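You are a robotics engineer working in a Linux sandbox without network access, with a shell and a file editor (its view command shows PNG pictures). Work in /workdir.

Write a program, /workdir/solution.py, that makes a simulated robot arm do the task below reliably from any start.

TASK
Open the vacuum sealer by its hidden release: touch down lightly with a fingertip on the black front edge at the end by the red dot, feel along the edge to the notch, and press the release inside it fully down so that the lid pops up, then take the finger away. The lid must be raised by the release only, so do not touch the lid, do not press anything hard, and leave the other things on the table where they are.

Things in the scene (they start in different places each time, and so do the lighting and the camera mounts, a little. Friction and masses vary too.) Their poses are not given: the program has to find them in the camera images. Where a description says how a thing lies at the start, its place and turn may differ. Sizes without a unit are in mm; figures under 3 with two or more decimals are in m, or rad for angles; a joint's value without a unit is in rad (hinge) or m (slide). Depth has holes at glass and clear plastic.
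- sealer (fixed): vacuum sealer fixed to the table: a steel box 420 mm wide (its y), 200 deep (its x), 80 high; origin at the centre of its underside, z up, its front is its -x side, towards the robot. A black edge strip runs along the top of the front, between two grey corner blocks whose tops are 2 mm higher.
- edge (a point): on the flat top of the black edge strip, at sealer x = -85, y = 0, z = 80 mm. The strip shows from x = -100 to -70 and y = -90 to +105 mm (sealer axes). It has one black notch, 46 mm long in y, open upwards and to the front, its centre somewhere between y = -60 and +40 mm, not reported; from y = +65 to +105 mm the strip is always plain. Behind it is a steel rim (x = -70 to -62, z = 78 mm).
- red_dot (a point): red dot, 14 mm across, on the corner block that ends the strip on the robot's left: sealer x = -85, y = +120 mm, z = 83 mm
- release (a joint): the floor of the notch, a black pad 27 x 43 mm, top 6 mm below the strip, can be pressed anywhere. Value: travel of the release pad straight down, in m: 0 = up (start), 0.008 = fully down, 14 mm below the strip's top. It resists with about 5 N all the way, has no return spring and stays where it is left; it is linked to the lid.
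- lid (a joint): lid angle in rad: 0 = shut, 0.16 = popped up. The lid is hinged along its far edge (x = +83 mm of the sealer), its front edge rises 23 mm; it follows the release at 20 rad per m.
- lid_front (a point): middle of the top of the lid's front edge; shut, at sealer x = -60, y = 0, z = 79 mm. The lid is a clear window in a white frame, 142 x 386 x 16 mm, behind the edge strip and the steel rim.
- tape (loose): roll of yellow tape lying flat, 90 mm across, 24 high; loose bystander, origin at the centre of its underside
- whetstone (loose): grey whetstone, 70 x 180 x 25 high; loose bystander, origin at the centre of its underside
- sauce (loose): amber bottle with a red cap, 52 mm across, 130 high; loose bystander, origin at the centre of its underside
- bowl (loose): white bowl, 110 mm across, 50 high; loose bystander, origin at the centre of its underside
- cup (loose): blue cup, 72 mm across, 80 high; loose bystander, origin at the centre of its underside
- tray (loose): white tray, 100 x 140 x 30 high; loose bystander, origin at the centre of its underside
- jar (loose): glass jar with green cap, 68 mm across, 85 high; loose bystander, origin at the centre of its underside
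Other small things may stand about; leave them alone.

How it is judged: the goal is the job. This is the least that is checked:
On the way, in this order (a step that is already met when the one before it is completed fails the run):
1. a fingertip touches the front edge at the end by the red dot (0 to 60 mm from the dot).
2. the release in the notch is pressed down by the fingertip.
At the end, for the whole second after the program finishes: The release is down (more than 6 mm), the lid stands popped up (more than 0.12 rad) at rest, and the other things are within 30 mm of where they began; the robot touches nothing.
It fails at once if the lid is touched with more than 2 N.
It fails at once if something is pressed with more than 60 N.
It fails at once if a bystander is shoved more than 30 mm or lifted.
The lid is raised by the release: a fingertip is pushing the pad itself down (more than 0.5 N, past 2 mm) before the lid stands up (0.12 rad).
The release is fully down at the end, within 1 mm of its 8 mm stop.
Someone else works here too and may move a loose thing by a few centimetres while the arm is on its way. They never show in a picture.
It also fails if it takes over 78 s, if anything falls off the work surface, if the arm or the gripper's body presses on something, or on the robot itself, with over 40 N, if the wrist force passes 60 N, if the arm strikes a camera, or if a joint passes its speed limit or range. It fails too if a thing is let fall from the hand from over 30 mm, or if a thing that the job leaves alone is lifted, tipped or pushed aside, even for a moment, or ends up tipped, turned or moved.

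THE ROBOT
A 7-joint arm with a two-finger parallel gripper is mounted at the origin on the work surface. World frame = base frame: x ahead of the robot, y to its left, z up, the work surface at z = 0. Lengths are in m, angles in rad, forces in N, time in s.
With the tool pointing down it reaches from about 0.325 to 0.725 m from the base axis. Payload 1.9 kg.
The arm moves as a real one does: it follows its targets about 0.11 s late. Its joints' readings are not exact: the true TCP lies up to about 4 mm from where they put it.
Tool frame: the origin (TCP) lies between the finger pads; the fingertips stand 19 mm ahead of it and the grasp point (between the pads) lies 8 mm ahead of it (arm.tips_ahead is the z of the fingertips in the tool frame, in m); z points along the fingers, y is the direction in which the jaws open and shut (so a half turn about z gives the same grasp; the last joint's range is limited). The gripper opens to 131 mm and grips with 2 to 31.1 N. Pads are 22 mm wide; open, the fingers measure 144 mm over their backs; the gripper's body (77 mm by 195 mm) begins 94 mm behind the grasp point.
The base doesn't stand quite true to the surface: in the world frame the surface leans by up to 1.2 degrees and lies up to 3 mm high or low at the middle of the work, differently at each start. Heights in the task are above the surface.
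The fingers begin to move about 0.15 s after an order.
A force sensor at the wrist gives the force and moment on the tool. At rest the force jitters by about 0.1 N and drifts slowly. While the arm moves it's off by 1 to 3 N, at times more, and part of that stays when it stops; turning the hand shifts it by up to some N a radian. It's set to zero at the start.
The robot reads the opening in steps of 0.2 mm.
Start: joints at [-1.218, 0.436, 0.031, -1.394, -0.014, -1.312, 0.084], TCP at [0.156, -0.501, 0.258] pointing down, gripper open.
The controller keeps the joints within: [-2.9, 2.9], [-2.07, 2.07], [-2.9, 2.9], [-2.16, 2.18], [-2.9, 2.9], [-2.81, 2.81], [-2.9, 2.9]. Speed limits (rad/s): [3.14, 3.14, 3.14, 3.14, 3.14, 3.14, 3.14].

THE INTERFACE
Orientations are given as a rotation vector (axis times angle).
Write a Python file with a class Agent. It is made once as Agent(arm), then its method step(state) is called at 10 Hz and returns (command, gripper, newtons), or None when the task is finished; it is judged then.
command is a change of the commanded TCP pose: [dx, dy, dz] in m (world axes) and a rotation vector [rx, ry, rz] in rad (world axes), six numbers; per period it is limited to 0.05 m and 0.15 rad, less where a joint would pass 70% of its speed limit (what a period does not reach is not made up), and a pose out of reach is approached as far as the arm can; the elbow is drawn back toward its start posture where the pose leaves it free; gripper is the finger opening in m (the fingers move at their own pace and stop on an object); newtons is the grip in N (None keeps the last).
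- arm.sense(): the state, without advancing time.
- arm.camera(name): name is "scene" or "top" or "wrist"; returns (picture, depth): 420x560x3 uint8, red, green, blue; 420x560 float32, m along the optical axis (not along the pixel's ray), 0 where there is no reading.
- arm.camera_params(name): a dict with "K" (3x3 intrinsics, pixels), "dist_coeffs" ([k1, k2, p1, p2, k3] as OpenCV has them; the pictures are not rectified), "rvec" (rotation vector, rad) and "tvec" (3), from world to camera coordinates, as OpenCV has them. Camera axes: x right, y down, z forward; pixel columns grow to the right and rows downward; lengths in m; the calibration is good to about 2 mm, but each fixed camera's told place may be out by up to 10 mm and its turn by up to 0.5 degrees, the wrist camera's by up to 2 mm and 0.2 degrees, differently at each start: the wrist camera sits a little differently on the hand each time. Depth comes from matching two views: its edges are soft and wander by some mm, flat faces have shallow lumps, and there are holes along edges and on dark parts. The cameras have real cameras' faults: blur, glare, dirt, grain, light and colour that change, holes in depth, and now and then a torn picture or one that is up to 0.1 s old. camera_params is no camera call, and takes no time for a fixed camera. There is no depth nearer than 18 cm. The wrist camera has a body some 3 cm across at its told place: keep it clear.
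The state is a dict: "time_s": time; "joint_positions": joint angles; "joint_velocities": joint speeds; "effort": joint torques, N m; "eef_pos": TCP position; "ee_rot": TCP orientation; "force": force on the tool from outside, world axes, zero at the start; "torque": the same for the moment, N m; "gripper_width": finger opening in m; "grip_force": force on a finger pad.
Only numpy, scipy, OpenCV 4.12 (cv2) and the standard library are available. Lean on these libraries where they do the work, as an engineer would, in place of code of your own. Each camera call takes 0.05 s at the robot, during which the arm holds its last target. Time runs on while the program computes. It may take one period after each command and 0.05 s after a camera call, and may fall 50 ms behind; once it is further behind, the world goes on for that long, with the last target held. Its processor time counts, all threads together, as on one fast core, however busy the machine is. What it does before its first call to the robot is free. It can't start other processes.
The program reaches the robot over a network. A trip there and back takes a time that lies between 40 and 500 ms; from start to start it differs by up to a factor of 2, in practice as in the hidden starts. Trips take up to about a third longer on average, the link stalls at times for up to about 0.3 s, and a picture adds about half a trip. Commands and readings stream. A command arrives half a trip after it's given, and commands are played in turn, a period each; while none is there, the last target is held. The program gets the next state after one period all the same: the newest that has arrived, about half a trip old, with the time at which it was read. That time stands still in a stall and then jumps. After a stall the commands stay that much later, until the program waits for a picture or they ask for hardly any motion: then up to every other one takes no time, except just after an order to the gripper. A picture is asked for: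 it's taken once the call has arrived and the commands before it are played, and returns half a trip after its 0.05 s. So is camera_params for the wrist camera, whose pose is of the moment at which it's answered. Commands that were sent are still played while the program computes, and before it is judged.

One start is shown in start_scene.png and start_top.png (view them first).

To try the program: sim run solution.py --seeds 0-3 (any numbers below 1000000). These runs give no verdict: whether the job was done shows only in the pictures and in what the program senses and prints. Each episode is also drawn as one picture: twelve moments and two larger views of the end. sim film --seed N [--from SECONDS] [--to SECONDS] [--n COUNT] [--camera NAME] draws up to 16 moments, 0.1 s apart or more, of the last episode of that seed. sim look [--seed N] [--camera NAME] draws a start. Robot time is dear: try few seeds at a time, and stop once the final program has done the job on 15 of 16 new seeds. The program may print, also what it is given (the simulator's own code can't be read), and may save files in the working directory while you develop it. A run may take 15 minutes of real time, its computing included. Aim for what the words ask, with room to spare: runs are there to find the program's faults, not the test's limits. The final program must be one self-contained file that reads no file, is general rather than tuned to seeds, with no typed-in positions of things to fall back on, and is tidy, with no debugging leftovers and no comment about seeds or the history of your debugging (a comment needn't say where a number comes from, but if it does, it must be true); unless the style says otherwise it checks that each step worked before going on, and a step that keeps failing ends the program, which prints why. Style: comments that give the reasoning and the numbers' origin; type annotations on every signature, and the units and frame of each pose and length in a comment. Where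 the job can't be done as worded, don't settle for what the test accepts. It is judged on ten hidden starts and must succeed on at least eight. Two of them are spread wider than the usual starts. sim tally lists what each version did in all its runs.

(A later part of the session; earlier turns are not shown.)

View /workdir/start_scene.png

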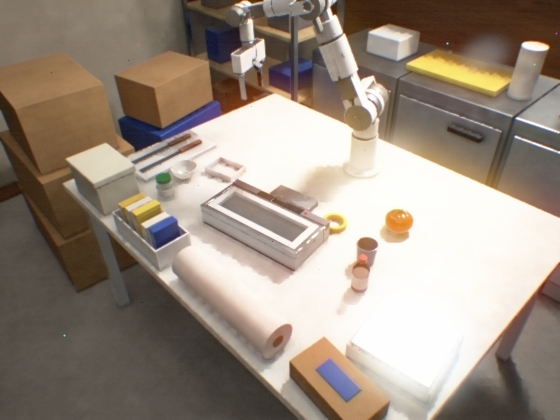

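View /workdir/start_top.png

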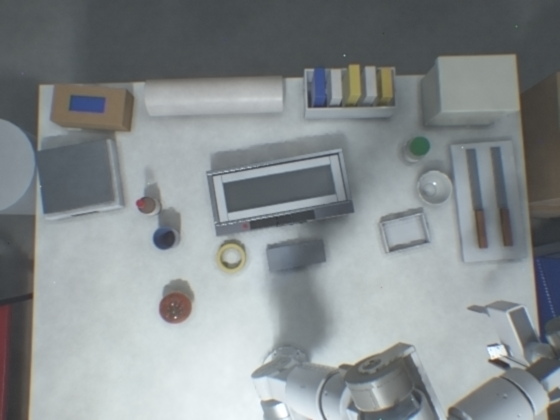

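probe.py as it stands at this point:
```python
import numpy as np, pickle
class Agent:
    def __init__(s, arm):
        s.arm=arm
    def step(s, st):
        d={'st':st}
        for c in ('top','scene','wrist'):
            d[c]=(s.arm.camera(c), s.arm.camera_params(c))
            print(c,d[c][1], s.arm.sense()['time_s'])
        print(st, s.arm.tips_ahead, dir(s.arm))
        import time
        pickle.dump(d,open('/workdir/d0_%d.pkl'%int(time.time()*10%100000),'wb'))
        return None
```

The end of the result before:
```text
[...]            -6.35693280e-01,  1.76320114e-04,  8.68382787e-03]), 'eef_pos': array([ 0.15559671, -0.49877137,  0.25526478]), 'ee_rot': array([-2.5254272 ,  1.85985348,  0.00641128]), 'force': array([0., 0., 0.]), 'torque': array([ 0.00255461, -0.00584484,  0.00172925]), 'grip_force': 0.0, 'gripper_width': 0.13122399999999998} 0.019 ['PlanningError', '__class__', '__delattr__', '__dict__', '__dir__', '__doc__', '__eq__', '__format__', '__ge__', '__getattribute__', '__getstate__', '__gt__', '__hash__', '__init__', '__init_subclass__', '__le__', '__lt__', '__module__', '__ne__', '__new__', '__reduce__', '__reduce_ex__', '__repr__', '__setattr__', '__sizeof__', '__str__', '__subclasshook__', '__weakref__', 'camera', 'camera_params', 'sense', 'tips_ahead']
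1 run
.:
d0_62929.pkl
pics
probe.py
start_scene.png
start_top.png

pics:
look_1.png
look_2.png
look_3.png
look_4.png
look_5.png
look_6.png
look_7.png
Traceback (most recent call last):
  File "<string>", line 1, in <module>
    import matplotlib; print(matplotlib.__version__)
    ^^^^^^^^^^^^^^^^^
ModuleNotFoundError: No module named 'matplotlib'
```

```bash
cd /workdir; python3 -c "
import cv2,numpy as np,pickle,glob
I=[cv2.imread(f'pics/look_{i}.png') for i in range(1,7)]
print(I[0].shape)
cv2.imwrite('m.png',np.vstack([np.hstack(I[:3]),np.hstack(I[3:])]))
d=pickle.load(open(glob.glob('d0*')[0],'rb'))
r=[]
for c in ('top','scene','wrist'):
    im,de=d[c][0]
    lo,hi=np.percentile(de[de>0],[2,70])
    dd=cv2.applyColorMap(np.clip((de-lo)/(hi-lo)*255,0,255).astype('u1'),cv2.COLORMAP_JET);dd[de==0]=0
    r.append(np.vstack([im[...,::-1],dd]))
cv2.imwrite('m2.png',np.hstack(r))
from scipy.spatial.transform import Rotation as R
p=d['wrist'][1];Rc=R.from_rotvec(p['rvec']).as_matrix();c=-Rc.T@p['tvec'];Rt=R.from_rotvec(d['st']['ee_rot']).as_matrix()
print(Rt, Rt.T@(c-d['st']['eef_pos']), Rt.T@Rc.T)
"
```

View /workdir/m.png

View /workdir/m2.png

```text
(420, 560, 3)
[[ 2.96713375e-01 -9.54966561e-01 -2.00779247e-04]
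 [-9.54945250e-01 -2.96708145e-01  6.62168509e-03]
 [-6.38306067e-03 -1.77300934e-03 -9.99978056e-01]] [ 0.06641178 -0.0029335  -0.16070356] [[-4.70159280e-04 -9.74145756e-01 -2.25919951e-01]
 [ 9.99999814e-01 -3.70370697e-04 -4.84083629e-04]
 [ 3.87893883e-04 -2.25920136e-01  9.74145750e-01]]
```

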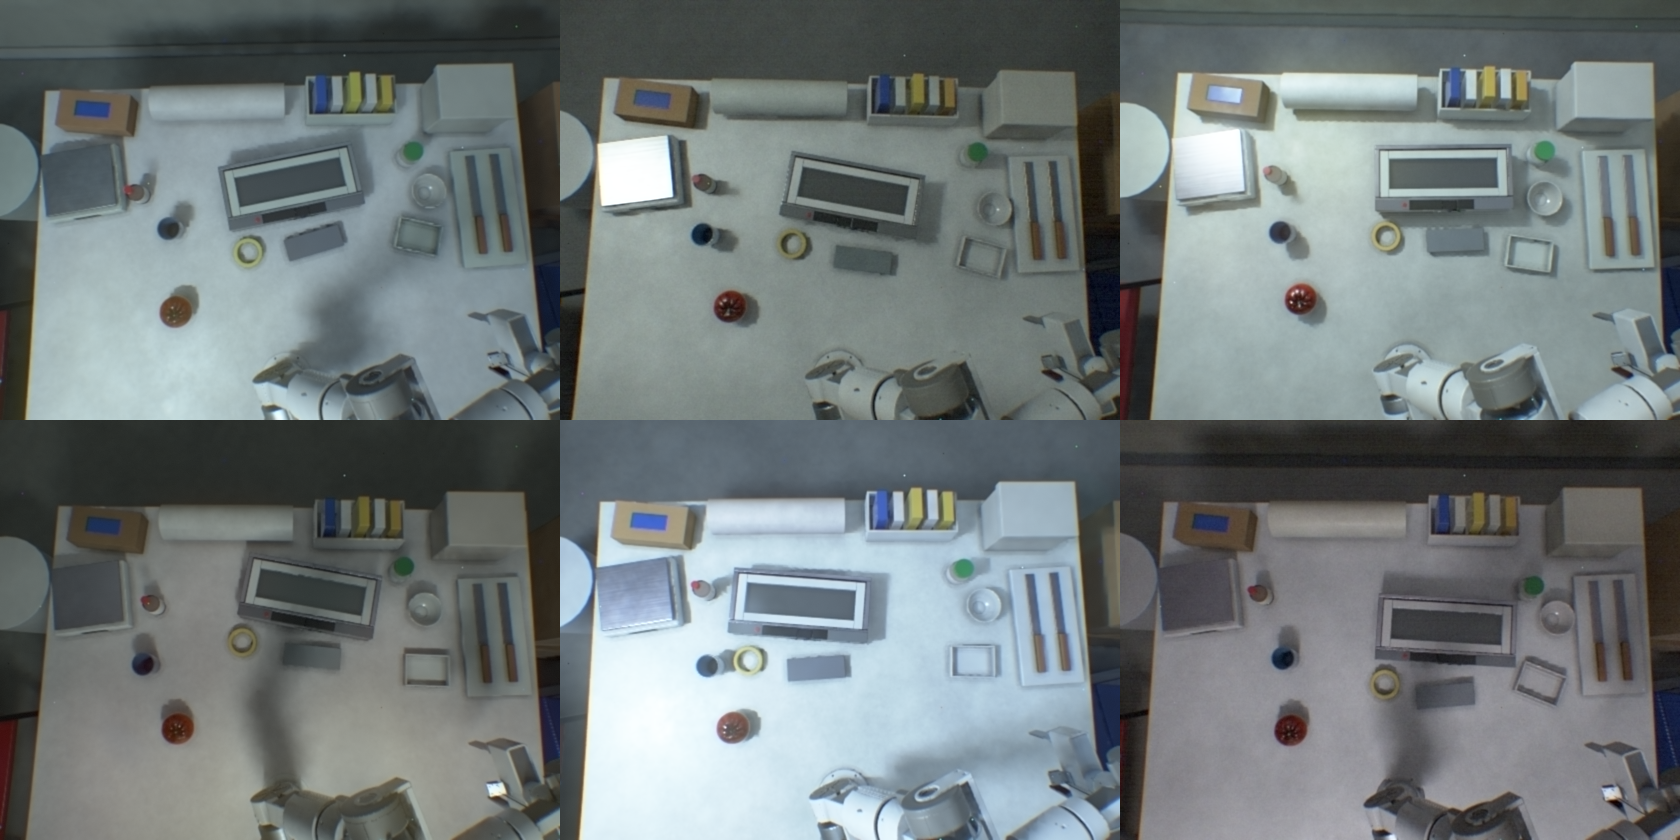

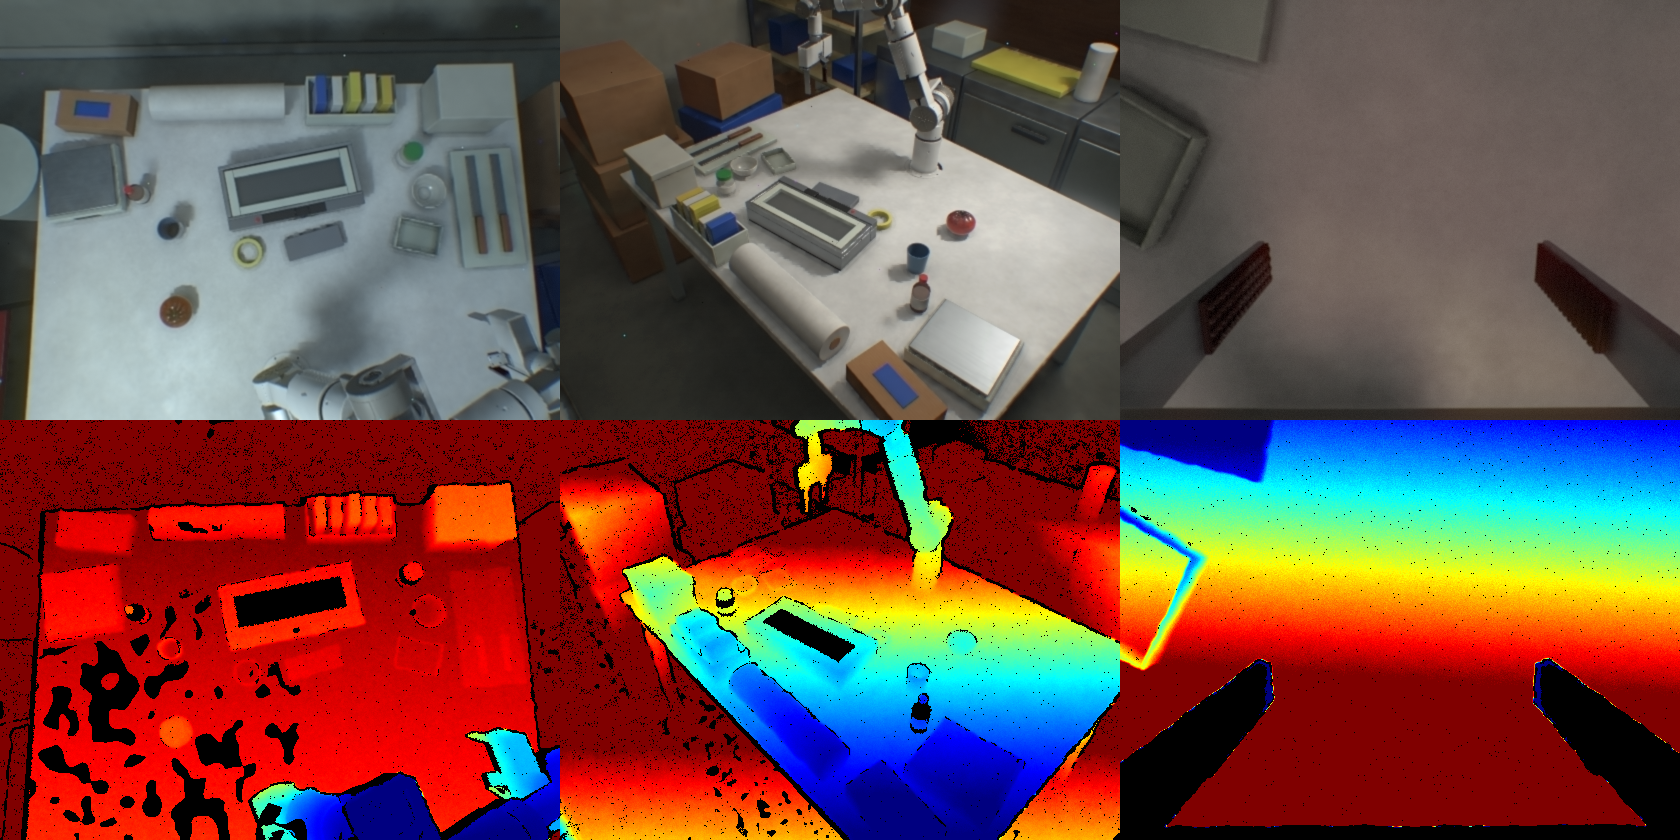

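```bash
cd /workdir; mkdir -p data; mv d0_* data/; cat > probe.py <<'E'
import numpy as np, pickle, cv2, time
from scipy.spatial.transform import Rotation as R
def cloud(depth,p):
    v,u=np.nonzero(depth>0)
    n=cv2.undistortPoints(np.c_[u,v].astype('f4')[:,None],p['K'],p['dist_coeffs'])[:,0]
    pc=np.c_[n,np.ones(len(n))]*depth[v,u][:,None]
    return (pc-p['tvec'])@R.from_rotvec(p['rvec']).as_matrix()
def coarse(depth,p):
    P=cloud(depth,p); P=P[(P[:,0]>.1)&(P[:,0]<1)&(abs(P[:,1])<.6)]
    A=np.c_[P[:,:2],np.ones(len(P))]; c=np.zeros(3)
    for t in (.03,.015,.008,.005):
        k=abs(P[:,2]-A@c)<t; c=np.linalg.lstsq(A[k],P[k,2],rcond=None)[0]
    h=P[:,2]-A@c
    m=np.zeros((240,240),'u1'); Q=P[abs(h-.08)<.014]
    m[((Q[:,1]+.6)/.005).astype(int).clip(0,239),(Q[:,0]/.005).astype(int)]=1
    best=None
    for cn in cv2.findContours(m,cv2.RETR_EXTERNAL,cv2.CHAIN_APPROX_SIMPLE)[0]:
        (x,y),(a,b),an=cv2.minAreaRect(cn)
        if a>b: a,b,an=b,a,an+90
        e=abs(a-40)+abs(b-84)
        if best is None or e<best[0]: best=(e,(x+.5)*.005,(y+.5)*.005-.6,np.radians((an+90)%180-90))
    print(best,c); return best[1:]
class Agent:
    def __init__(s, arm):
        s.arm=arm; s.g=s.run(); s.w=.131; s.log=[]; s.d={}
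    def step(s, st):
        s.st=st
        c=next(s.g,None)
        if c is None:
            s.d['log']=s.log; pickle.dump(s.d,open('/workdir/data/p_%d.pkl'%int(time.time()*10%1000000),'wb')); return None
        s.p=s.p+c[:3]; s.r=R.from_rotvec(c[3:])*s.r
        s.log.append((st,s.p.copy()))
        return c,s.w,10
    def move(s,p,r,T):
        n=int(T*10); u=np.linspace(0,1,n+1); u=np.diff(u*u*(3-2*u))
        d=np.r_[p-s.p,(r*s.r.inv()).as_rotvec()]
        for k in u: yield d*k
    def wait(s,n):
        for i in range(n): yield np.zeros(6)
    def pic(s,k,c): s.d[k]=(s.arm.camera(c),s.arm.camera_params(c),s.arm.sense()); print(k,s.d[k][2]['eef_pos']-s.p,s.d[k][2]['joint_positions'])
    def run(s):
        s.p=s.st['eef_pos'].copy(); s.r=R.from_rotvec(s.st['ee_rot'])
        s.pic('top','top')
        x,y,a=coarse(s.d['top'][0][1],s.d['top'][1]); s.d['coarse']=(x,y,a)
        S=R.from_euler('z',a); W=lambda *q:S.apply(q)+[x,y,0]
        r=R.from_euler('z',a-np.pi/2)*R.from_euler('x',np.pi)
        yield from s.move(W(-.085,.06,.24),r,3); yield from s.wait(6); s.pic('hi','wrist')
        yield from s.move(W(-.085,.085,.14),r,1.5); yield from s.wait(6); s.pic('lo','wrist')
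        s.w=0; yield from s.wait(25); s.pic('cl','wrist'); s.pic('sc','scene')
E
sim run probe.py --seeds 1-2; ls data pics
```

```text
seed 1: ran (12.72 s)
  peaks (forces smoothed over 0.04 s; joint_speed as a share of its limit): {'wrist_N': 0.39, 'joint_speed': 0.28}
  printed:
    top [-3.78883466e-06 -1.93691380e-06  1.00084313e-05] [-1.21850014  0.43570145  0.03257492 -1.39985602 -0.01186022 -1.31245796
      0.08369811]
    (2.8519248962402344, 0.585320816040039, -0.010877380371093759, np.float64(0.1853479558072175)) [-0.01953506  0.00520888  0.00050849]
    hi [-7.97302625e-05 -2.66178097e-03  2.23916255e-03] [ 0.00523465  0.34116381  0.18598223 -1.57487403 -0.07237629 -1.23356601
      1.59075468]
    lo [ 6.94052823e-06 -2.64315729e-03  2.23861215e-03] [ 0.1480954   0.46489814  0.06275072 -1.70704068 -0.04170886 -0.97244647
      1.61368183]
    cl [-7.89729691e-05 -2.66275952e-03  2.23813663e-03] [ 0.19013795  0.47762604  0.00472774 -1.69144823 -0.0103199  -0.97437699
      1.58607356]
    sc [-7.65140546e-05 -2.66391109e-03  2.23714946e-03] [ 0.19013595  0.47763026  0.00472669 -1.69144479 -0.01032034 -0.97437328
      1.58607367]
seed 2: ran (12.47 s)
  peaks (forces smoothed over 0.04 s; joint_speed as a share of its limit): {'wrist_N': 0.58, 'joint_speed': 0.34}
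  printed:
    top [-2.11742049e-06 -6.22882386e-05  5.64278980e-05] [-1.21815992  0.44473811  0.03280914 -1.39371873 -0.011787   -1.31245619
      0.08370297]
    (2.328601837158203, 0.565779151916504, -0.03420501708984369, np.float64(-0.16977825054725998)) [0.00643561 0.01496215 0.00444229]
    hi [-0.00121513 -0.00069932  0.00494922] [ 0.03639993  0.3461942   0.17038416 -1.55983939 -0.06932225 -1.24616838
      1.96087745]
    lo [-0.00114037 -0.00066628  0.0049476 ] [ 0.16387794  0.48335182  0.06296225 -1.66712086 -0.0443144  -0.99755359
      1.9854009 ]
    cl [-0.00121327 -0.00068246  0.00494822] [ 0.20081491  0.49468361  0.01111463 -1.65311312 -0.01583192 -0.99922791
      1.96074235]
    sc [-0.00120799 -0.00067903  0.00495176] [ 0.20082141  0.49468144  0.01111147 -1.65310501 -0.01582966 -0.99922297
      1.96074429]
seed 1 drawn, picture: /workdir/pics/film_3_1.png
seed 2 drawn, picture: /workdir/pics/film_3_2.png
2 run
data:
d0_62929.pkl
p_163819.pkl

pics:
film_3_1.png
film_3_2.png
look_1.png
look_2.png
look_3.png
look_4.png
look_5.png
look_6.png
look_7.png
```

```bash
cd /workdir; cat > v.py <<'E'
import cv2,numpy as np,pickle,glob,sys
np.set_printoptions(precision=4,suppress=True,linewidth=200)
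d=pickle.load(open(glob.glob('data/p_*')[0],'rb'))
r=[]
for c in ('hi','lo','cl'):
    im,de=d[c][0]
    lo,hi=np.percentile(de[de>0],[2,70])
    dd=cv2.applyColorMap(np.clip((de-lo)/(hi-lo)*255,0,255).astype('u1'),cv2.COLORMAP_JET);dd[de==0]=0
    r.append(np.vstack([im[...,::-1],dd]))
cv2.imwrite('m2.png',np.hstack(r))
for st,p in d['log']: print(round(st['time_s'],2),st['eef_pos']-p,st['force'],round(st['gripper_width'],4))
E
python3 v.py
```

View /workdir/m2.png

View /workdir/pics/film_3_2.png

```text
0.0 [-0.0011 -0.0018  0.    ] [0. 0. 0.] 0.1312
0.38 [-0.0043 -0.007   0.0003] [-0.2959 -0.2492  0.1354] 0.1312
0.48 [-0.0094 -0.0152  0.0004] [ 0.0853 -0.1152 -0.1491] 0.1312
0.6 [-0.0163 -0.0263  0.0007] [-0.0012 -0.1553 -0.1689] 0.1312
0.68 [-0.0246 -0.0398  0.0012] [ 0.1469 -0.0749  0.0936] 0.1312
0.78 [-0.0333 -0.0528  0.0032] [-0.3349 -0.7219  0.3389] 0.131
0.89 [-0.0406 -0.0642  0.005 ] [ 0.3706 -0.9932  0.7659] 0.131
0.98 [-0.0476 -0.0756  0.0061] [-0.7589 -0.0896  1.1612] 0.131
1.05 [-0.0563 -0.0897  0.0068] [-0.0476 -0.8075  0.2153] 0.131
1.19 [-0.0588 -0.0939  0.0073] [-1.2528 -1.3049  0.4208] 0.131
1.29 [-0.065  -0.1042  0.0078] [ 0.2268 -2.0157  0.2856] 0.131
1.38 [-0.0706 -0.113   0.008 ] [-0.149  -1.0906 -1.3474] 0.131
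1.46 [-0.0773 -0.1241  0.0085] [ 0.5899  0.2309 -1.5462] 0.131
1.58 [-0.0771 -0.1236  0.0088] [-0.3194  0.9747 -0.0289] 0.131
1.69 [-0.0781 -0.1251  0.009 ] [ 0.2057 -0.8564 -0.7386] 0.131
1.76 [-0.0846 -0.1356  0.0093] [ 0.7644 -1.7475 -0.2685] 0.131
1.88 [-0.0814 -0.1306  0.0094] [ 0.1609 -0.4751  1.1238] 0.131
1.99 [-0.08   -0.1284  0.0094] [-1.5509  0.4058 -0.7764] 0.131
2.1 [-0.0778 -0.125   0.0094] [ 0.6069 -0.1914 -0.5358] 0.131
2.19 [-0.0778 -0.1249  0.0095] [-0.0891  0.9206  0.0605] 0.131
2.29 [-0.0757 -0.1214  0.0094] [ 1.1405  0.0571 -0.8228] 0.131
2.39 [-0.073  -0.1167  0.0094] [-1.1866  0.1491  0.1237] 0.131
2.5 [-0.0682 -0.1088  0.0092] [-0.106  -0.5146 -0.0064] 0.131
2.58 [-0.0679 -0.1081  0.0092] [-0.2363  0.0837  1.4686] 0.131
2.7 [-0.0591 -0.0939  0.0088] [-0.7011 -0.5936 -0.1952] 0.131
2.77 [-0.0582 -0.0921  0.0087] [-0.2437  1.2146 -1.3837] 0.131
2.88 [-0.0493 -0.0778  0.0082] [-1.2527  0.6087 -0.2405] 0.131
3.0 [-0.0402 -0.0628  0.0077] [ 0.2971 -0.5735  0.5055] 0.131
3.08 [-0.0342 -0.053   0.0074] [ 0.1158  0.198  -0.0108] 0.131
3.19 [-0.0248 -0.0377  0.0068] [-0.383  -0.2906  0.0629] 0.131
3.29 [-0.0167 -0.0244  0.0064] [ 0.257  -0.6996 -0.4591] 0.131
3.39 [-0.0102 -0.0136  0.006 ] [-0.2192 -0.3858  0.5818] 0.131
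3.49 [-0.0054 -0.0058  0.0055] [-0.4726 -0.0166  0.0147] 0.131
3.6 [-0.0025 -0.0019  0.0051] [-0.2086 -0.1312  0.334 ] 0.131
3.67 [-0.0016 -0.0012  0.0051] [-0.2963 -0.5625  0.2819] 0.131
3.74 [-0.0015 -0.0012  0.0051] [-0.0461 -0.4969  0.0035] 0.131
3.89 [-0.0014 -0.0014  0.0064] [-0.1596 -0.1488  0.1668] 0.131
4.66 [-0.0014 -0.0019  0.0098] [-0.0471 -0.2237  0.3494] 0.131
4.73 [-0.0017 -0.0033  0.0154] [-0.0103 -0.1838  0.4448] 0.131
4.73 [-0.002  -0.005   0.0225] [-0.0103 -0.1838  0.4448] 0.131
4.95 [-0.0024 -0.007   0.0303] [-0.334  -0.1686 -0.0384] 0.131
5.05 [-0.0027 -0.009   0.039 ] [-0.4225 -0.1623  0.1706] 0.131
5.12 [-0.0025 -0.0114  0.0486] [-0.1776 -0.8035  0.2082] 0.131
5.22 [-0.0028 -0.0129  0.0552] [-0.3123 -0.4285 -0.3659] 0.131
5.35 [-0.0032 -0.0134  0.0569] [-0.138  -0.0453  0.0459] 0.131
5.46 [-0.0033 -0.0136  0.0579] [-0.2969 -0.4854  0.0241] 0.131
5.56 [-0.0033 -0.0136  0.0575] [-0.9894  0.4139  0.5845] 0.131
5.65 [-0.0033 -0.0132  0.056 ] [-0.2729  0.1355 -0.2973] 0.131
5.74 [-0.0032 -0.0123  0.0525] [ 0.4483 -0.5389  0.4806] 0.131
5.84 [-0.0029 -0.0108  0.0462] [-0.1911 -0.1262  0.7285] 0.131
5.95 [-0.0025 -0.0085  0.037 ] [-0.5381 -0.2875 -0.2768] 0.131
6.06 [-0.0022 -0.0062  0.0274] [-0.6139 -0.5911  1.038 ] 0.131
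6.15 [-0.0019 -0.0044  0.0201] [-0.2475  0.4835  0.0204] 0.131
6.21 [-0.0017 -0.0034  0.0161] [-0.2471 -0.0854 -0.0954] 0.131
6.33 [-0.0015 -0.0017  0.0094] [-0.0344 -0.0315 -0.204 ] 0.131
6.43 [-0.0014 -0.001   0.0062] [ 0.0644 -0.2753  0.0279] 0.131
6.55 [-0.0013 -0.0007  0.0051] [ 0.1097 -0.2298  0.0163] 0.131
6.64 [-0.0016 -0.0008  0.0049] [-0.2935 -0.3085  0.1467] 0.131
7.53 [-0.0011 -0.0007  0.0049] [ 0.0241 -0.3648  0.3937] 0.131
7.64 [-0.0011 -0.0007  0.005 ] [ 0.0924 -0.1638  0.1455] 0.131
7.73 [-0.0011 -0.0007  0.005 ] [-0.0972 -0.2365  0.2222] 0.131
7.8 [-0.0011 -0.0007  0.005 ] [-0.2447 -0.2458  0.2902] 0.131
7.93 [-0.0012 -0.0007  0.0049] [-0.2676 -0.3895  0.2991] 0.1177
8.03 [-0.0012 -0.0007  0.0049] [-0.0684 -0.2191  0.2963] 0.0989
8.11 [-0.0012 -0.0007  0.0049] [-0.1254 -0.0933  0.2425] 0.0812
8.24 [-0.0012 -0.0007  0.0049] [-0.2162 -0.1017  0.1768] 0.0526
8.33 [-0.0012 -0.0007  0.0049] [-0.3084 -0.3222 -0.0115] 0.0329
8.42 [-0.0012 -0.0007  0.0049] [-0.1957 -0.1599  0.1848] 0.0149
8.48 [-0.0012 -0.0007  0.0049] [-0.1106 -0.2306  0.1606] 0.0039
8.64 [-0.0012 -0.0007  0.0049] [-0.1201 -0.5239  0.1987] 0.0006
8.73 [-0.0012 -0.0007  0.0049] [-0.0981 -0.196  -0.0519] 0.0006
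8.83 [-0.0012 -0.0007  0.0049] [-0.0661 -0.3453  0.3992] 0.0006
8.88 [-0.0012 -0.0007  0.0049] [-0.1207 -0.3503  0.1624] 0.0006
9.02 [-0.0012 -0.0007  0.0049] [-0.112  -0.2751  0.2065] 0.0006
9.13 [-0.0012 -0.0007  0.0049] [-0.1494 -0.2007  0.0587] 0.0006
9.23 [-0.0012 -0.0007  0.0049] [-0.1437 -0.2974  0.3257] 0.0006
9.32 [-0.0012 -0.0007  0.0049] [ 0.1373 -0.3543  0.1248] 0.0006
9.41 [-0.0012 -0.0007  0.0049] [-0.2602 -0.1892  0.2069] 0.0006
9.53 [-0.0012 -0.0007  0.0049] [-0.0485 -0.28    0.4314] 0.0006
9.62 [-0.0012 -0.0007  0.0049] [-0.0759 -0.1519  0.0826] 0.0006
9.74 [-0.0012 -0.0007  0.0049] [ 0.0408 -0.2708  0.1501] 0.0006
9.8 [-0.0012 -0.0007  0.0049] [ 0.082  -0.2659  0.2534] 0.0006
```

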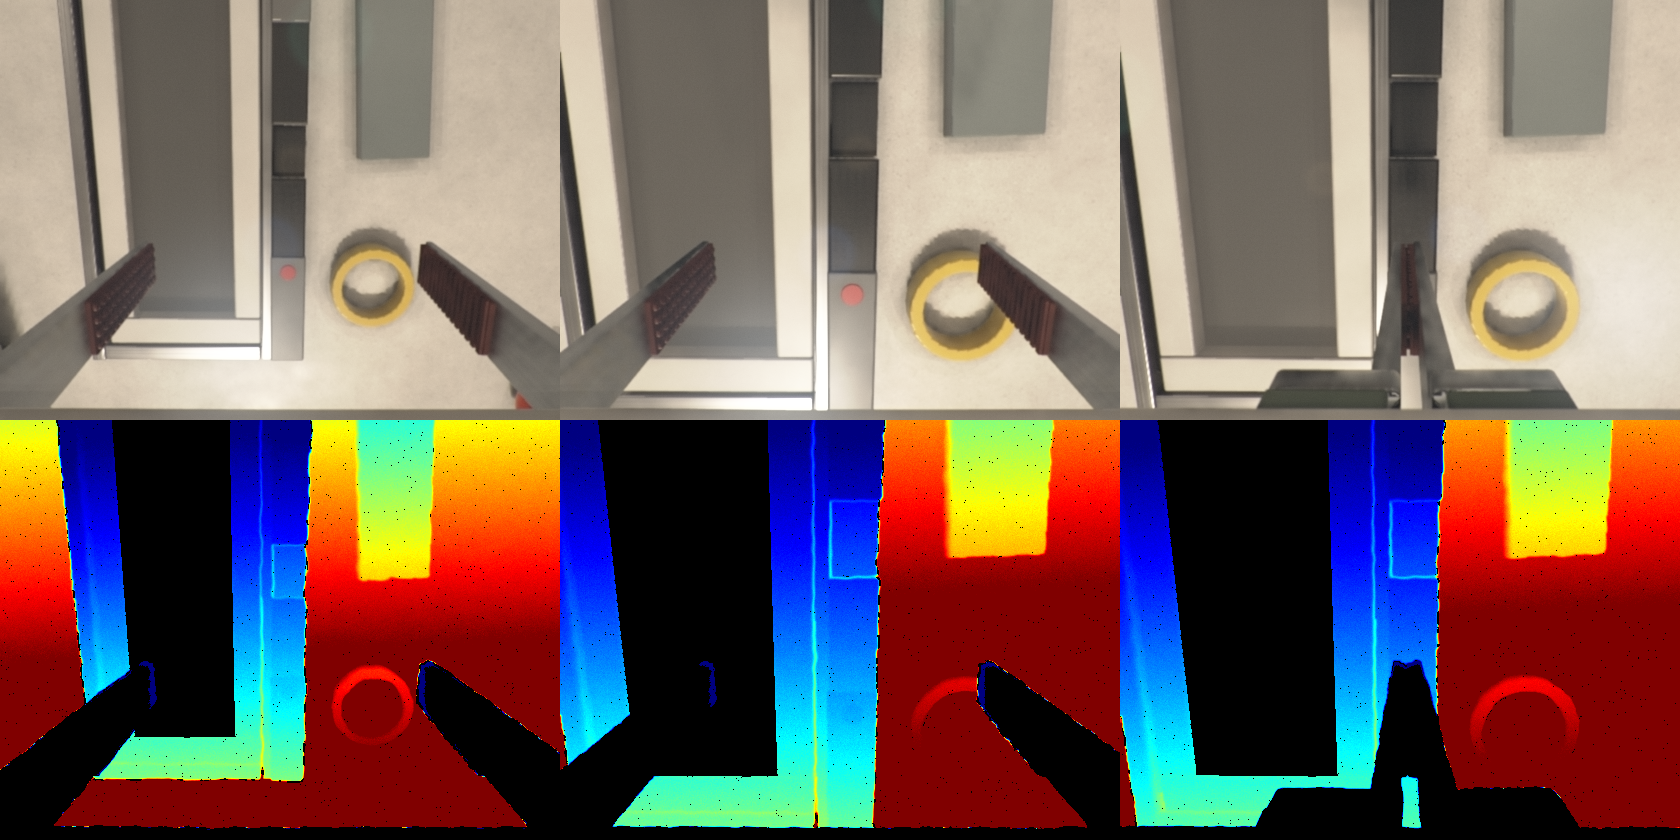

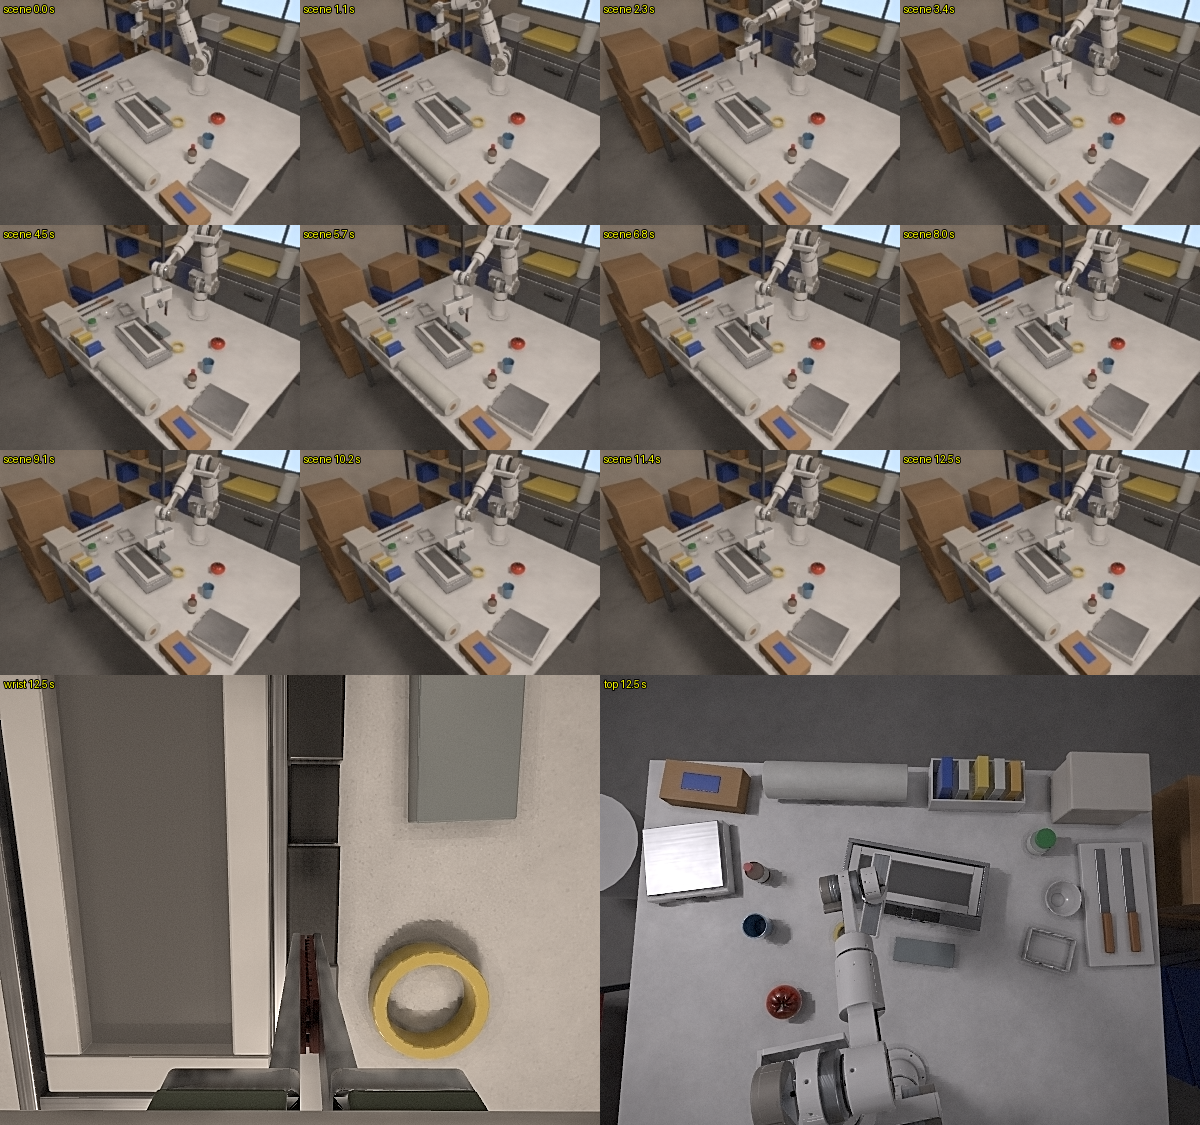

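```bash
cd /workdir; cat > vis.py <<'E'
from __future__ import annotations
from dataclasses import dataclass
from typing import Any, Generator, Optional
import cv2
import numpy as np
from scipy import ndimage
from scipy.spatial.transform import Rotation

Array = np.ndarray
BOX_X, BOX_Y, TOP_Z = 0.200, 0.420, 0.080
DOT = np.array([-0.085, 0.120, 0.083])
DOT_RADIUS = 0.007

class StepFailed(Exception):
    """A step did not work; the message says why."""

@dataclass
class Frame:
    """Pose of the sealer in the world."""
    rot: Rotation
    pos: Array
    def to_world(self, points: Array) -> Array:
        return self.rot.apply(points) + self.pos
    def to_local(self, points: Array) -> Array:
        return self.rot.inv().apply(points - self.pos)

def point_cloud(depth: Array, cam: dict[str, Array]) -> Array:
    v, u = np.nonzero(depth[::2, ::2] > 0)
    v, u = 2 * v, 2 * u
    rays = cv2.undistortPoints(np.c_[u, v].astype(np.float32)[:, None], cam["K"], cam["dist_coeffs"])[:, 0]
    points = np.c_[rays, np.ones(len(rays))] * depth[v, u][:, None]
    return Rotation.from_rotvec(cam["rvec"]).inv().apply(points - cam["tvec"])

def fit_plane(points, level):
    design = np.c_[points[:, :2], np.ones(len(points))]
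    plane = np.array([0.0, 0.0, level])
    for band in (0.025, 0.012, 0.006, 0.004):
        near = np.abs(points[:, 2] - design @ plane) < band
        plane = np.linalg.lstsq(design[near], points[near, 2], rcond=None)[0]
    return plane
E
cat > t.py <<'E'
from vis import *
import pickle,glob
np.set_printoptions(precision=4,suppress=True,linewidth=200)
d=pickle.load(open(glob.glob('data/p_*')[0],'rb'))
x,y,a=d['coarse']; F=Frame(Rotation.from_euler('z',a),np.array([x,y,0]))
out=[]
for k in ('hi','lo','cl'):
    (im,de),cam,st=d[k]
    Rc=Rotation.from_rotvec(cam['rvec']); Rt=Rotation.from_rotvec(st['ee_rot'])
    print('cam in tool',Rt.inv().apply(-Rc.inv().apply(cam['tvec'])-st['eef_pos']))
    P=F.to_local(point_cloud(de,cam))
    for nm,x0,x1,y0,y1 in (('strip',-.095,-.075,.07,.1),('block',-.095,-.075,.135,.19),('lid',-.055,-.04,-.1,.15),('far',-.095,-.075,-.08,-.05),('table',-.13,-.11,-.1,.05)):
        m=(P[:,0]>x0)&(P[:,0]<x1)&(P[:,1]>y0)&(P[:,1]<y1)
        if m.any(): print(k,nm,np.percentile(P[m,2],[10,50,90]))
    z=.085
    gx,gy=np.meshgrid(np.arange(-.13,-.02,.0005),np.arange(-.12,.23,.0005))
    px=cv2.projectPoints(F.to_world(np.c_[gx.ravel(),gy.ravel(),np.full(gx.size,z)]),cam['rvec'],cam['tvec'],cam['K'],cam['dist_coeffs'])[0].reshape(*gx.shape,2).astype('f4')
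    o=cv2.remap(im,px,None,cv2.INTER_LINEAR); out.append(o[...,::-1])
    dd=cv2.remap(de,px,None,cv2.INTER_NEAREST)
    H=np.zeros(gx.shape); Q=P; i=((Q[:,1]+.12)/.0005).astype(int); j=((Q[:,0]+.13)/.0005).astype(int); ok=(i>=0)&(i<H.shape[0])&(j>=0)&(j<H.shape[1])
    H[i[ok],j[ok]]=Q[ok,2]; H=cv2.dilate(H,np.ones((4,4)))
    out.append(cv2.applyColorMap(np.clip((H-.074)/.016*255,0,255).astype('u1'),cv2.COLORMAP_JET))
cv2.imwrite('m2.png',np.hstack(out))
E
python3 t.py
```

View /workdir/m2.png

```text
cam in tool [ 0.0664 -0.0029 -0.1607]
hi strip [0.0813 0.0824 0.0833]
hi block [0.085 0.086 0.087]
hi lid [0.0782 0.0804 0.0826]
hi far [0.0785 0.0797 0.0807]
hi table [-0.0017  0.0001  0.002 ]
cam in tool [ 0.0664 -0.0029 -0.1607]
lo strip [0.0814 0.0825 0.0833]
lo block [0.0851 0.086  0.087 ]
lo lid [0.0793 0.0811 0.0828]
lo table [-0.0011  0.0003  0.0019]
cam in tool [ 0.0664 -0.0029 -0.1607]
cl strip [0.0815 0.0826 0.1215]
cl block [0.0857 0.0866 0.0963]
cl lid [0.0792 0.081  0.0828]
cl table [-0.001   0.0004  0.002 ]
```

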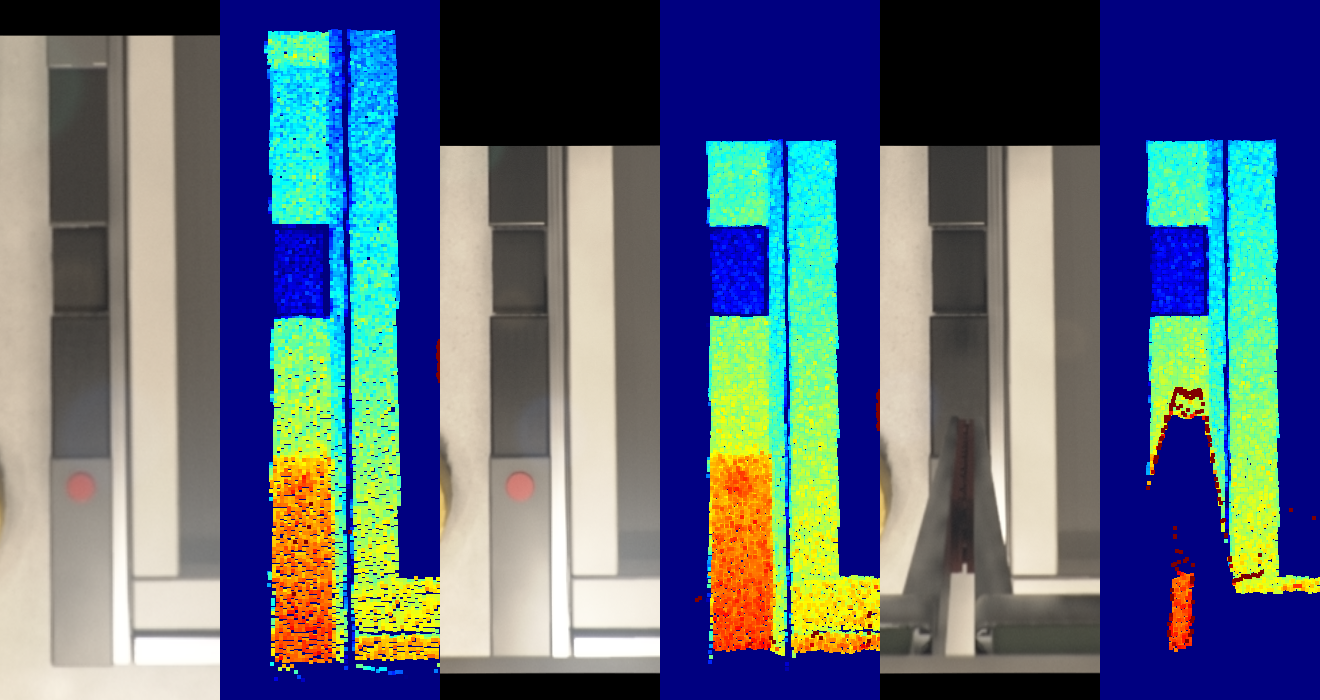

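```bash
cd /workdir; cat > vis.py <<'E'
"""Open the vacuum sealer by its hidden release.

The top camera finds the box roughly and the wrist camera finds the red dot and the
line of the edge. The shut fingers then touch down by the dot, slide along the edge
until the support under them ends (the notch), press the pad there to its stop and leave.

Units are m, rad, N and s throughout. Frames: "world" is the robot's base frame as the
joint readings give it; "sealer" is the task's (origin under the box's centre, -x front).
"""
from __future__ import annotations

from dataclasses import dataclass
from typing import Any, Callable, Generator, Optional

import cv2
import numpy as np
from scipy import ndimage
from scipy.spatial.transform import Rotation

Array = np.ndarray
Camera = dict[str, Array]
Steps = Generator[Array, None, Any]  # yields one six-number command per period

# The sealer, from the task's description: m, sealer frame.
BOX_SIZE = np.array([0.200, 0.420])
TOP_Z = 0.080
DOT = np.array([-0.085, 0.120, 0.083])
DOT_RADIUS = 0.007
STRIP_X = -0.085


class StepFailed(Exception):
    """A step did not work; the message says why."""


@dataclass
class Frame:
    """The sealer's pose in the world."""

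    rot: Rotation  # sealer axes to world axes
    pos: Array  # the sealer's origin: m, world

    @classmethod
    def on_plane(cls, plane: Array, xy: Array, yaw: float) -> Frame:
        """Stand on the plane z = a x + b y + c at xy (m, world), turned by yaw (rad)."""
        lean = Rotation.align_vectors([[-plane[0], -plane[1], 1.0]], [[0.0, 0.0, 1.0]])[0]
        return cls(lean * Rotation.from_euler("z", yaw), np.r_[xy, plane @ np.r_[xy, 1.0]])

    def to_world(self, points: Array) -> Array:
        """Points in m, from the sealer frame to the world."""
        return self.rot.apply(points) + self.pos

    def to_local(self, points: Array) -> Array:
        """Points in m, from the world to the sealer frame."""
        return self.rot.inv().apply(points - self.pos)

    def shifted(self, offset: Array) -> Frame:
        """This frame moved by offset (m, sealer axes)."""
        return Frame(self.rot, self.to_world(offset))


# ---------------------------------------------------------------- seeing

def point_cloud(depth: Array, cam: Camera, stride: int = 1) -> Array:
    """Every stride-th valid depth pixel as a point (m, world)."""
    v, u = (stride * index for index in np.nonzero(depth[::stride, ::stride] > 0))
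    if len(u) == 0:
        raise StepFailed("the depth picture is empty")
    pixels = np.c_[u, v].astype(np.float32)[:, None]
    rays = cv2.undistortPoints(pixels, cam["K"], cam["dist_coeffs"])[:, 0]
    points = np.c_[rays, np.ones(len(rays))] * depth[v, u][:, None]
    return Rotation.from_rotvec(cam["rvec"]).inv().apply(points - cam["tvec"])


def fit_table(points: Array) -> Array:
    """(a, b, c) of the work surface z = a x + b y + c, from points (m, world)."""
    design = np.c_[points[:, :2], np.ones(len(points))]
    plane = np.zeros(3)
    # The first band allows for the surface's lean and the camera's error; the narrower
    # ones shed the low things that lie on it.
    for band in (0.025, 0.012, 0.007, 0.004):
        near = np.abs(points[:, 2] - design @ plane) < band
        if near.sum() < 300:
            raise StepFailed("too little of the work surface is seen")
        plane = np.linalg.lstsq(design[near], points[near, 2], rcond=None)[0]
    return plane


def find_box(depth: Array, cam: Camera) -> Frame:
    """The sealer's rough pose, from the outline of its top in the top camera's depth."""
    cell = 0.005  # m; a little over the top camera's 3 mm pixel, so that the map has no gaps
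    corner, span = np.array([0.1, -0.6]), np.array([0.9, 1.2])  # m, world: around the reach
    points = point_cloud(depth, cam)
    points = points[np.all((points[:, :2] > corner) & (points[:, :2] < corner + span), axis=1)]
    plane = fit_table(points[::5])
    height = points[:, 2] - points[:, :2] @ plane[:2] - plane[2]

    # Map, rows along x: +1 at the height of the sealer's top, -1 at others, 0 where unseen.
    votes = np.zeros(np.ceil(span / cell).astype(int) + 1, np.float32)
    rows, cols = np.round((points[:, :2] - corner) / cell).astype(int).T
    level = np.abs(height - TOP_Z) < 0.015
    votes[rows[~level], cols[~level]] = -1.0
    votes[rows[level], cols[level]] = 1.0

    # Template: a 30 mm band inside the outline is at that height (the window within it has
    # no depth) and a 20 mm band outside is not. A neighbour that touches the box costs
    # such a match little, whereas it would spoil a contour.
    grid = np.arange(-52, 53) * cell
    offsets = np.stack(np.meshgrid(grid, grid, indexing="ij"), axis=-1)
    best_score, best_xy, best_yaw = -1.0, corner, 0.0
    for yaw in np.radians(np.arange(-60.0, 60.1, 1.5)):  # the front is towards the robot
        local = offsets @ Rotation.from_euler("z", yaw).as_matrix()[:2, :2]
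        outside = (np.abs(local) - BOX_SIZE / 2).max(axis=-1)
        inner, outer = (outside <= 0) & (outside > -0.03), (outside > 0) & (outside < 0.02)
        template = (inner / inner.sum() - outer / outer.sum()).astype(np.float32) / 2
        _, score, _, (col, row) = cv2.minMaxLoc(cv2.filter2D(votes, -1, template, borderType=cv2.BORDER_CONSTANT))
        if score > best_score:
            best_score, best_xy, best_yaw = score, corner + cell * np.array([row, col]), yaw
    print('box', best_score, best_xy, best_yaw) #DEV
    if best_score < 0.5:  # a perfect match scores 1
        raise StepFailed(f"no box of the sealer's size is seen (best match {best_score:.2f})")
    return Frame.on_plane(plane, best_xy, best_yaw)


def rectify(picture: Array, cam: Camera, frame: Frame, xs: Array, ys: Array, z: float) -> Array:
    """The picture laid on the plane at z, rows along ys, columns along xs (m, sealer)."""
    gx, gy = np.meshgrid(xs, ys)
    points = frame.to_world(np.c_[gx.ravel(), gy.ravel(), np.full(gx.size, z)])
    pixels = cv2.projectPoints(points, cam["rvec"], cam["tvec"], cam["K"], cam["dist_coeffs"])[0]
    pixels = pixels.reshape(*gx.shape, 2).astype(np.float32)
    return cv2.remap(picture, pixels, None, cv2.INTER_LINEAR, borderMode=cv2.BORDER_REPLICATE)


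def find_dot(picture: Array, cam: Camera, frame: Frame) -> Array:
    """The red dot's centre (m, in frame), sought within 35 mm of where frame puts it."""
    cell = 0.0005
    grid = np.arange(-70, 71) * cell
    patch = rectify(picture, cam, frame, DOT[0] + grid, DOT[1] + grid, DOT[2])
    redness = cv2.cvtColor(patch, cv2.COLOR_RGB2Lab)[..., 1].astype(np.float32)
    # Normalised correlation with a disc is blind to the light's strength and colour.
    half = 24  # cells: the disc and 5 mm of the grey block around it
    disc = cv2.circle(np.zeros((2 * half + 1,) * 2, np.float32), (half, half), round(DOT_RADIUS / cell), 1.0, -1)
    _, score, _, (col, row) = cv2.minMaxLoc(cv2.matchTemplate(redness, disc, cv2.TM_CCOEFF_NORMED))
    print('dot', score) #DEV
    if score < 0.7:
        raise StepFailed(f"the red dot is not seen (best match {score:.2f})")
    return DOT + np.array([grid[col + half], grid[row + half], 0.0])


def find_edge_turn(picture: Array, cam: Camera, frame: Frame) -> float:
    """The turn (rad, about z) from frame's y axis to the long lines of strip, rim and lid."""
    cell = 0.001
    xs, ys = np.arange(-0.125, -0.025, cell), np.arange(-0.080, 0.170, cell)
    grey = cv2.cvtColor(rectify(picture, cam, frame, xs, ys, TOP_Z), cv2.COLOR_RGB2GRAY)
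    across = cv2.Sobel(cv2.GaussianBlur(grey.astype(np.float32), (0, 0), 1.0), -1, 1, 0)
    # Summed along the right direction, the lines give the sharpest profile.
    turns = np.radians(np.arange(-4.0, 4.01, 0.1))
    sharpness = []
    for turn in turns:
        shear = np.array([[1.0, np.tan(turn), -np.tan(turn) * len(ys) / 2], [0.0, 1.0, 0.0]])
        profile = cv2.warpAffine(across, shear, across.shape[::-1]).mean(axis=0)
        sharpness.append(np.sum(profile ** 2))
    best = int(np.argmax(sharpness))
    if best in (0, len(turns) - 1):
        raise StepFailed("the edge's line disagrees with the box's outline")
    return float(turns[best])


def heights_in(points: Array, x_range: tuple[float, float], y_range: tuple[float, float]) -> Array:
    """The z of those points that lie over a rectangle (all in m, sealer)."""
    x, y, z = points.T
    return z[(x > x_range[0]) & (x < x_range[1]) & (y > y_range[0]) & (y < y_range[1])]


def refine_pose(picture: Array, depth: Array, cam: Camera, rough: Frame) -> Frame:
    """The sealer's pose from a wrist view: lean, then turn, then the dot and the strip's top."""
    points = point_cloud(depth, cam, stride=2)
    frame = Frame.on_plane(fit_table(points), rough.pos[:2], rough.rot.as_euler("ZYX")[0])
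    frame = Frame(frame.rot * Rotation.from_euler("z", find_edge_turn(picture, cam, frame)), frame.pos)
    # The dot's place depends on the height assumed for it, and the reverse: go round twice.
    for _ in range(2):
        frame = frame.shifted(find_dot(picture, cam, frame) - DOT)
        local = frame.to_local(points)
        # The plain end of the strip and the block beside it (2 mm higher), so that holes
        # in the black do no harm.
        tops = np.r_[heights_in(local, (-0.095, -0.075), (0.068, 0.100)),
                     heights_in(local, (-0.095, -0.075), (0.110, 0.140)) - 0.002]
        if len(tops) < 30 or abs(np.median(tops) - TOP_Z) > 0.008:
            raise StepFailed("the depth picture does not show the strip by the dot")
        print('tops',np.median(tops),np.median(heights_in(local, (-0.095, -0.075), (0.068, 0.100)))) #DEV
        frame = frame.shifted(np.array([0.0, 0.0, np.median(tops) - TOP_Z]))
    return frame

E
cat > t.py <<'E'
from vis import *
import pickle,glob,time
np.set_printoptions(precision=4,suppress=True,linewidth=200)
d=pickle.load(open(glob.glob('data/p_*')[0],'rb'))
t=time.process_time();F=find_box(d['top'][0][1],d['top'][1]);print(time.process_time()-t,F.pos,F.rot.as_euler('ZYX'))
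for k in('hi','lo'):
    t=time.process_time();G=refine_pose(*d[k][0],d[k][1],F);print(time.process_time()-t,G.to_world(DOT),G.rot.as_euler('ZYX'))
E
python3 t.py
cat > exp.py <<'E'
import pickle
class Agent:
    def __init__(s, arm):
        s.arm=arm; s.g=s.run(); s.w=.131; s.log=[]; s.d={}; s.tag=''
    def step(s, st):
        s.st=st
        c=next(s.g,None)
        if c is None:
            s.d['log']=s.log; pickle.dump(s.d,open('/workdir/data/e_%d.pkl'%int(abs(s.F.pos[1])*1e4),'wb')); return None
        s.p=s.p+c[:3]; s.r=Rotation.from_rotvec(c[3:])*s.r
        s.log.append((st,s.p.copy(),s.tag))
        return c,s.w,20
    def move(s,p,r,T):
        n=int(T*10); u=np.linspace(0,1,n+1); u=np.diff(u*u*(3-2*u))
        d=np.r_[p-s.p,(r*s.r.inv()).as_rotvec()]
        for k in u: yield d*k
    def wait(s,n):
        for i in range(n): yield np.zeros(6)
    def pic(s,k,c): s.d[k]=(s.arm.camera(c),s.arm.camera_params(c),s.arm.sense()); return (*s.d[k][0],s.d[k][1])
    def v(s,*d): return np.r_[s.F.rot.apply(d),0,0,0]
    def run(s):
        s.p=s.st['eef_pos'].copy(); s.r=Rotation.from_rotvec(s.st['ee_rot'])
        F=find_box(*s.pic('top','top')[1:]); D=Rotation.from_euler('xz',[np.pi,-np.pi/2])
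        yield from s.move(F.to_world([-.085,.06,.22]),F.rot*D,3); yield from s.wait(10)
        s.F=F=s.d['F']=refine_pose(*s.pic('hi','wrist'),F); yield from s.wait(2)
        s.p=s.st['eef_pos'].copy(); s.r=Rotation.from_rotvec(s.st['ee_rot']); s.w=0
        yield from s.move(F.to_world([-.086,.082,.099+.005]),F.rot*D,2); yield from s.wait(12)
        f0=np.mean([l[0]['force'] for l in s.log[-5:]],0); s.tag='down'
        for i in range(70):
            if s.st['force'][2]-f0[2]>2: break
            yield s.v(0,0,-.00015)
        s.tag='hold'; yield from s.wait(15)
        s.tag='step'; yield s.v(0,0,-.0003); yield from s.wait(12)
        yield s.v(0,0,.0003); yield from s.wait(12)
        s.tag='slide'
        for i in range(140):
            e=s.st['force'][2]-f0[2]-4
            yield s.v(0,-.001,np.clip(e*1e-5,-4e-5,2e-4))
            if abs(s.st['force']-f0).max()>15: break
        s.tag='up'
        yield from s.move(s.p+[0,0,.03],s.r,1); yield from s.wait(5)
E
cat vis.py exp.py > probe.py; sim run probe.py --seeds 4
cat > l.py <<'E'
import sys,pickle,glob,os,numpy as np
from scipy.spatial.transform import Rotation
np.set_printoptions(precision=2,suppress=True,linewidth=200,floatmode='fixed')
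d=pickle.load(open(max(glob.glob('data/e_*'),key=os.path.getmtime),'rb'))
r,o=d['F']
for st,p,tag in d['log']:
    if tag: print(tag,'%.2f'%st['time_s'],(r.inv().apply(p-o)-[0,0,.099])*1e3,(r.inv().apply(st['eef_pos']-o)-[0,0,.099])*1e3,r.inv().apply(st['force']))
E
```

```text
box 0.7470603585243225 [ 0.565 -0.035] -0.15707963267948966
0.9670800959999999 [ 0.565  -0.035   0.0075] [-0.1571 -0.004   0.0157]
dot 0.9236229062080383
tops 0.08032226047422132 0.08029359887765591
dot 0.9242677688598633
tops 0.08 0.07997133840343458
0.2687816089999999 [0.4978 0.1021 0.0863] [-0.1799 -0.0072  0.0196]
dot 0.9445176124572754
tops 0.08021799092506975 0.08017751055296715
dot 0.9448443055152893
tops 0.08 0.0799595196278974
0.047445179999999976 [0.4977 0.1016 0.0864] [-0.1799 -0.0078  0.0199]
seed 4: ran (33.62 s, 0.33 s of it while the program computed)
  peaks (forces smoothed over 0.04 s; joint_speed as a share of its limit): {'wrist_N': 18.51, 'joint_speed': 0.33}
  printed:
    box 0.7386809587478638 [ 0.625 -0.06 ] -0.1832595714594046
    dot 0.9311943650245667
    tops 0.0797210997203821 0.0795883206673574
    dot 0.9310953617095947
    tops 0.07999999999999999 0.07986996265605986
seed 4 drawn, picture: /workdir/pics/film_4_4.png
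1 run
```

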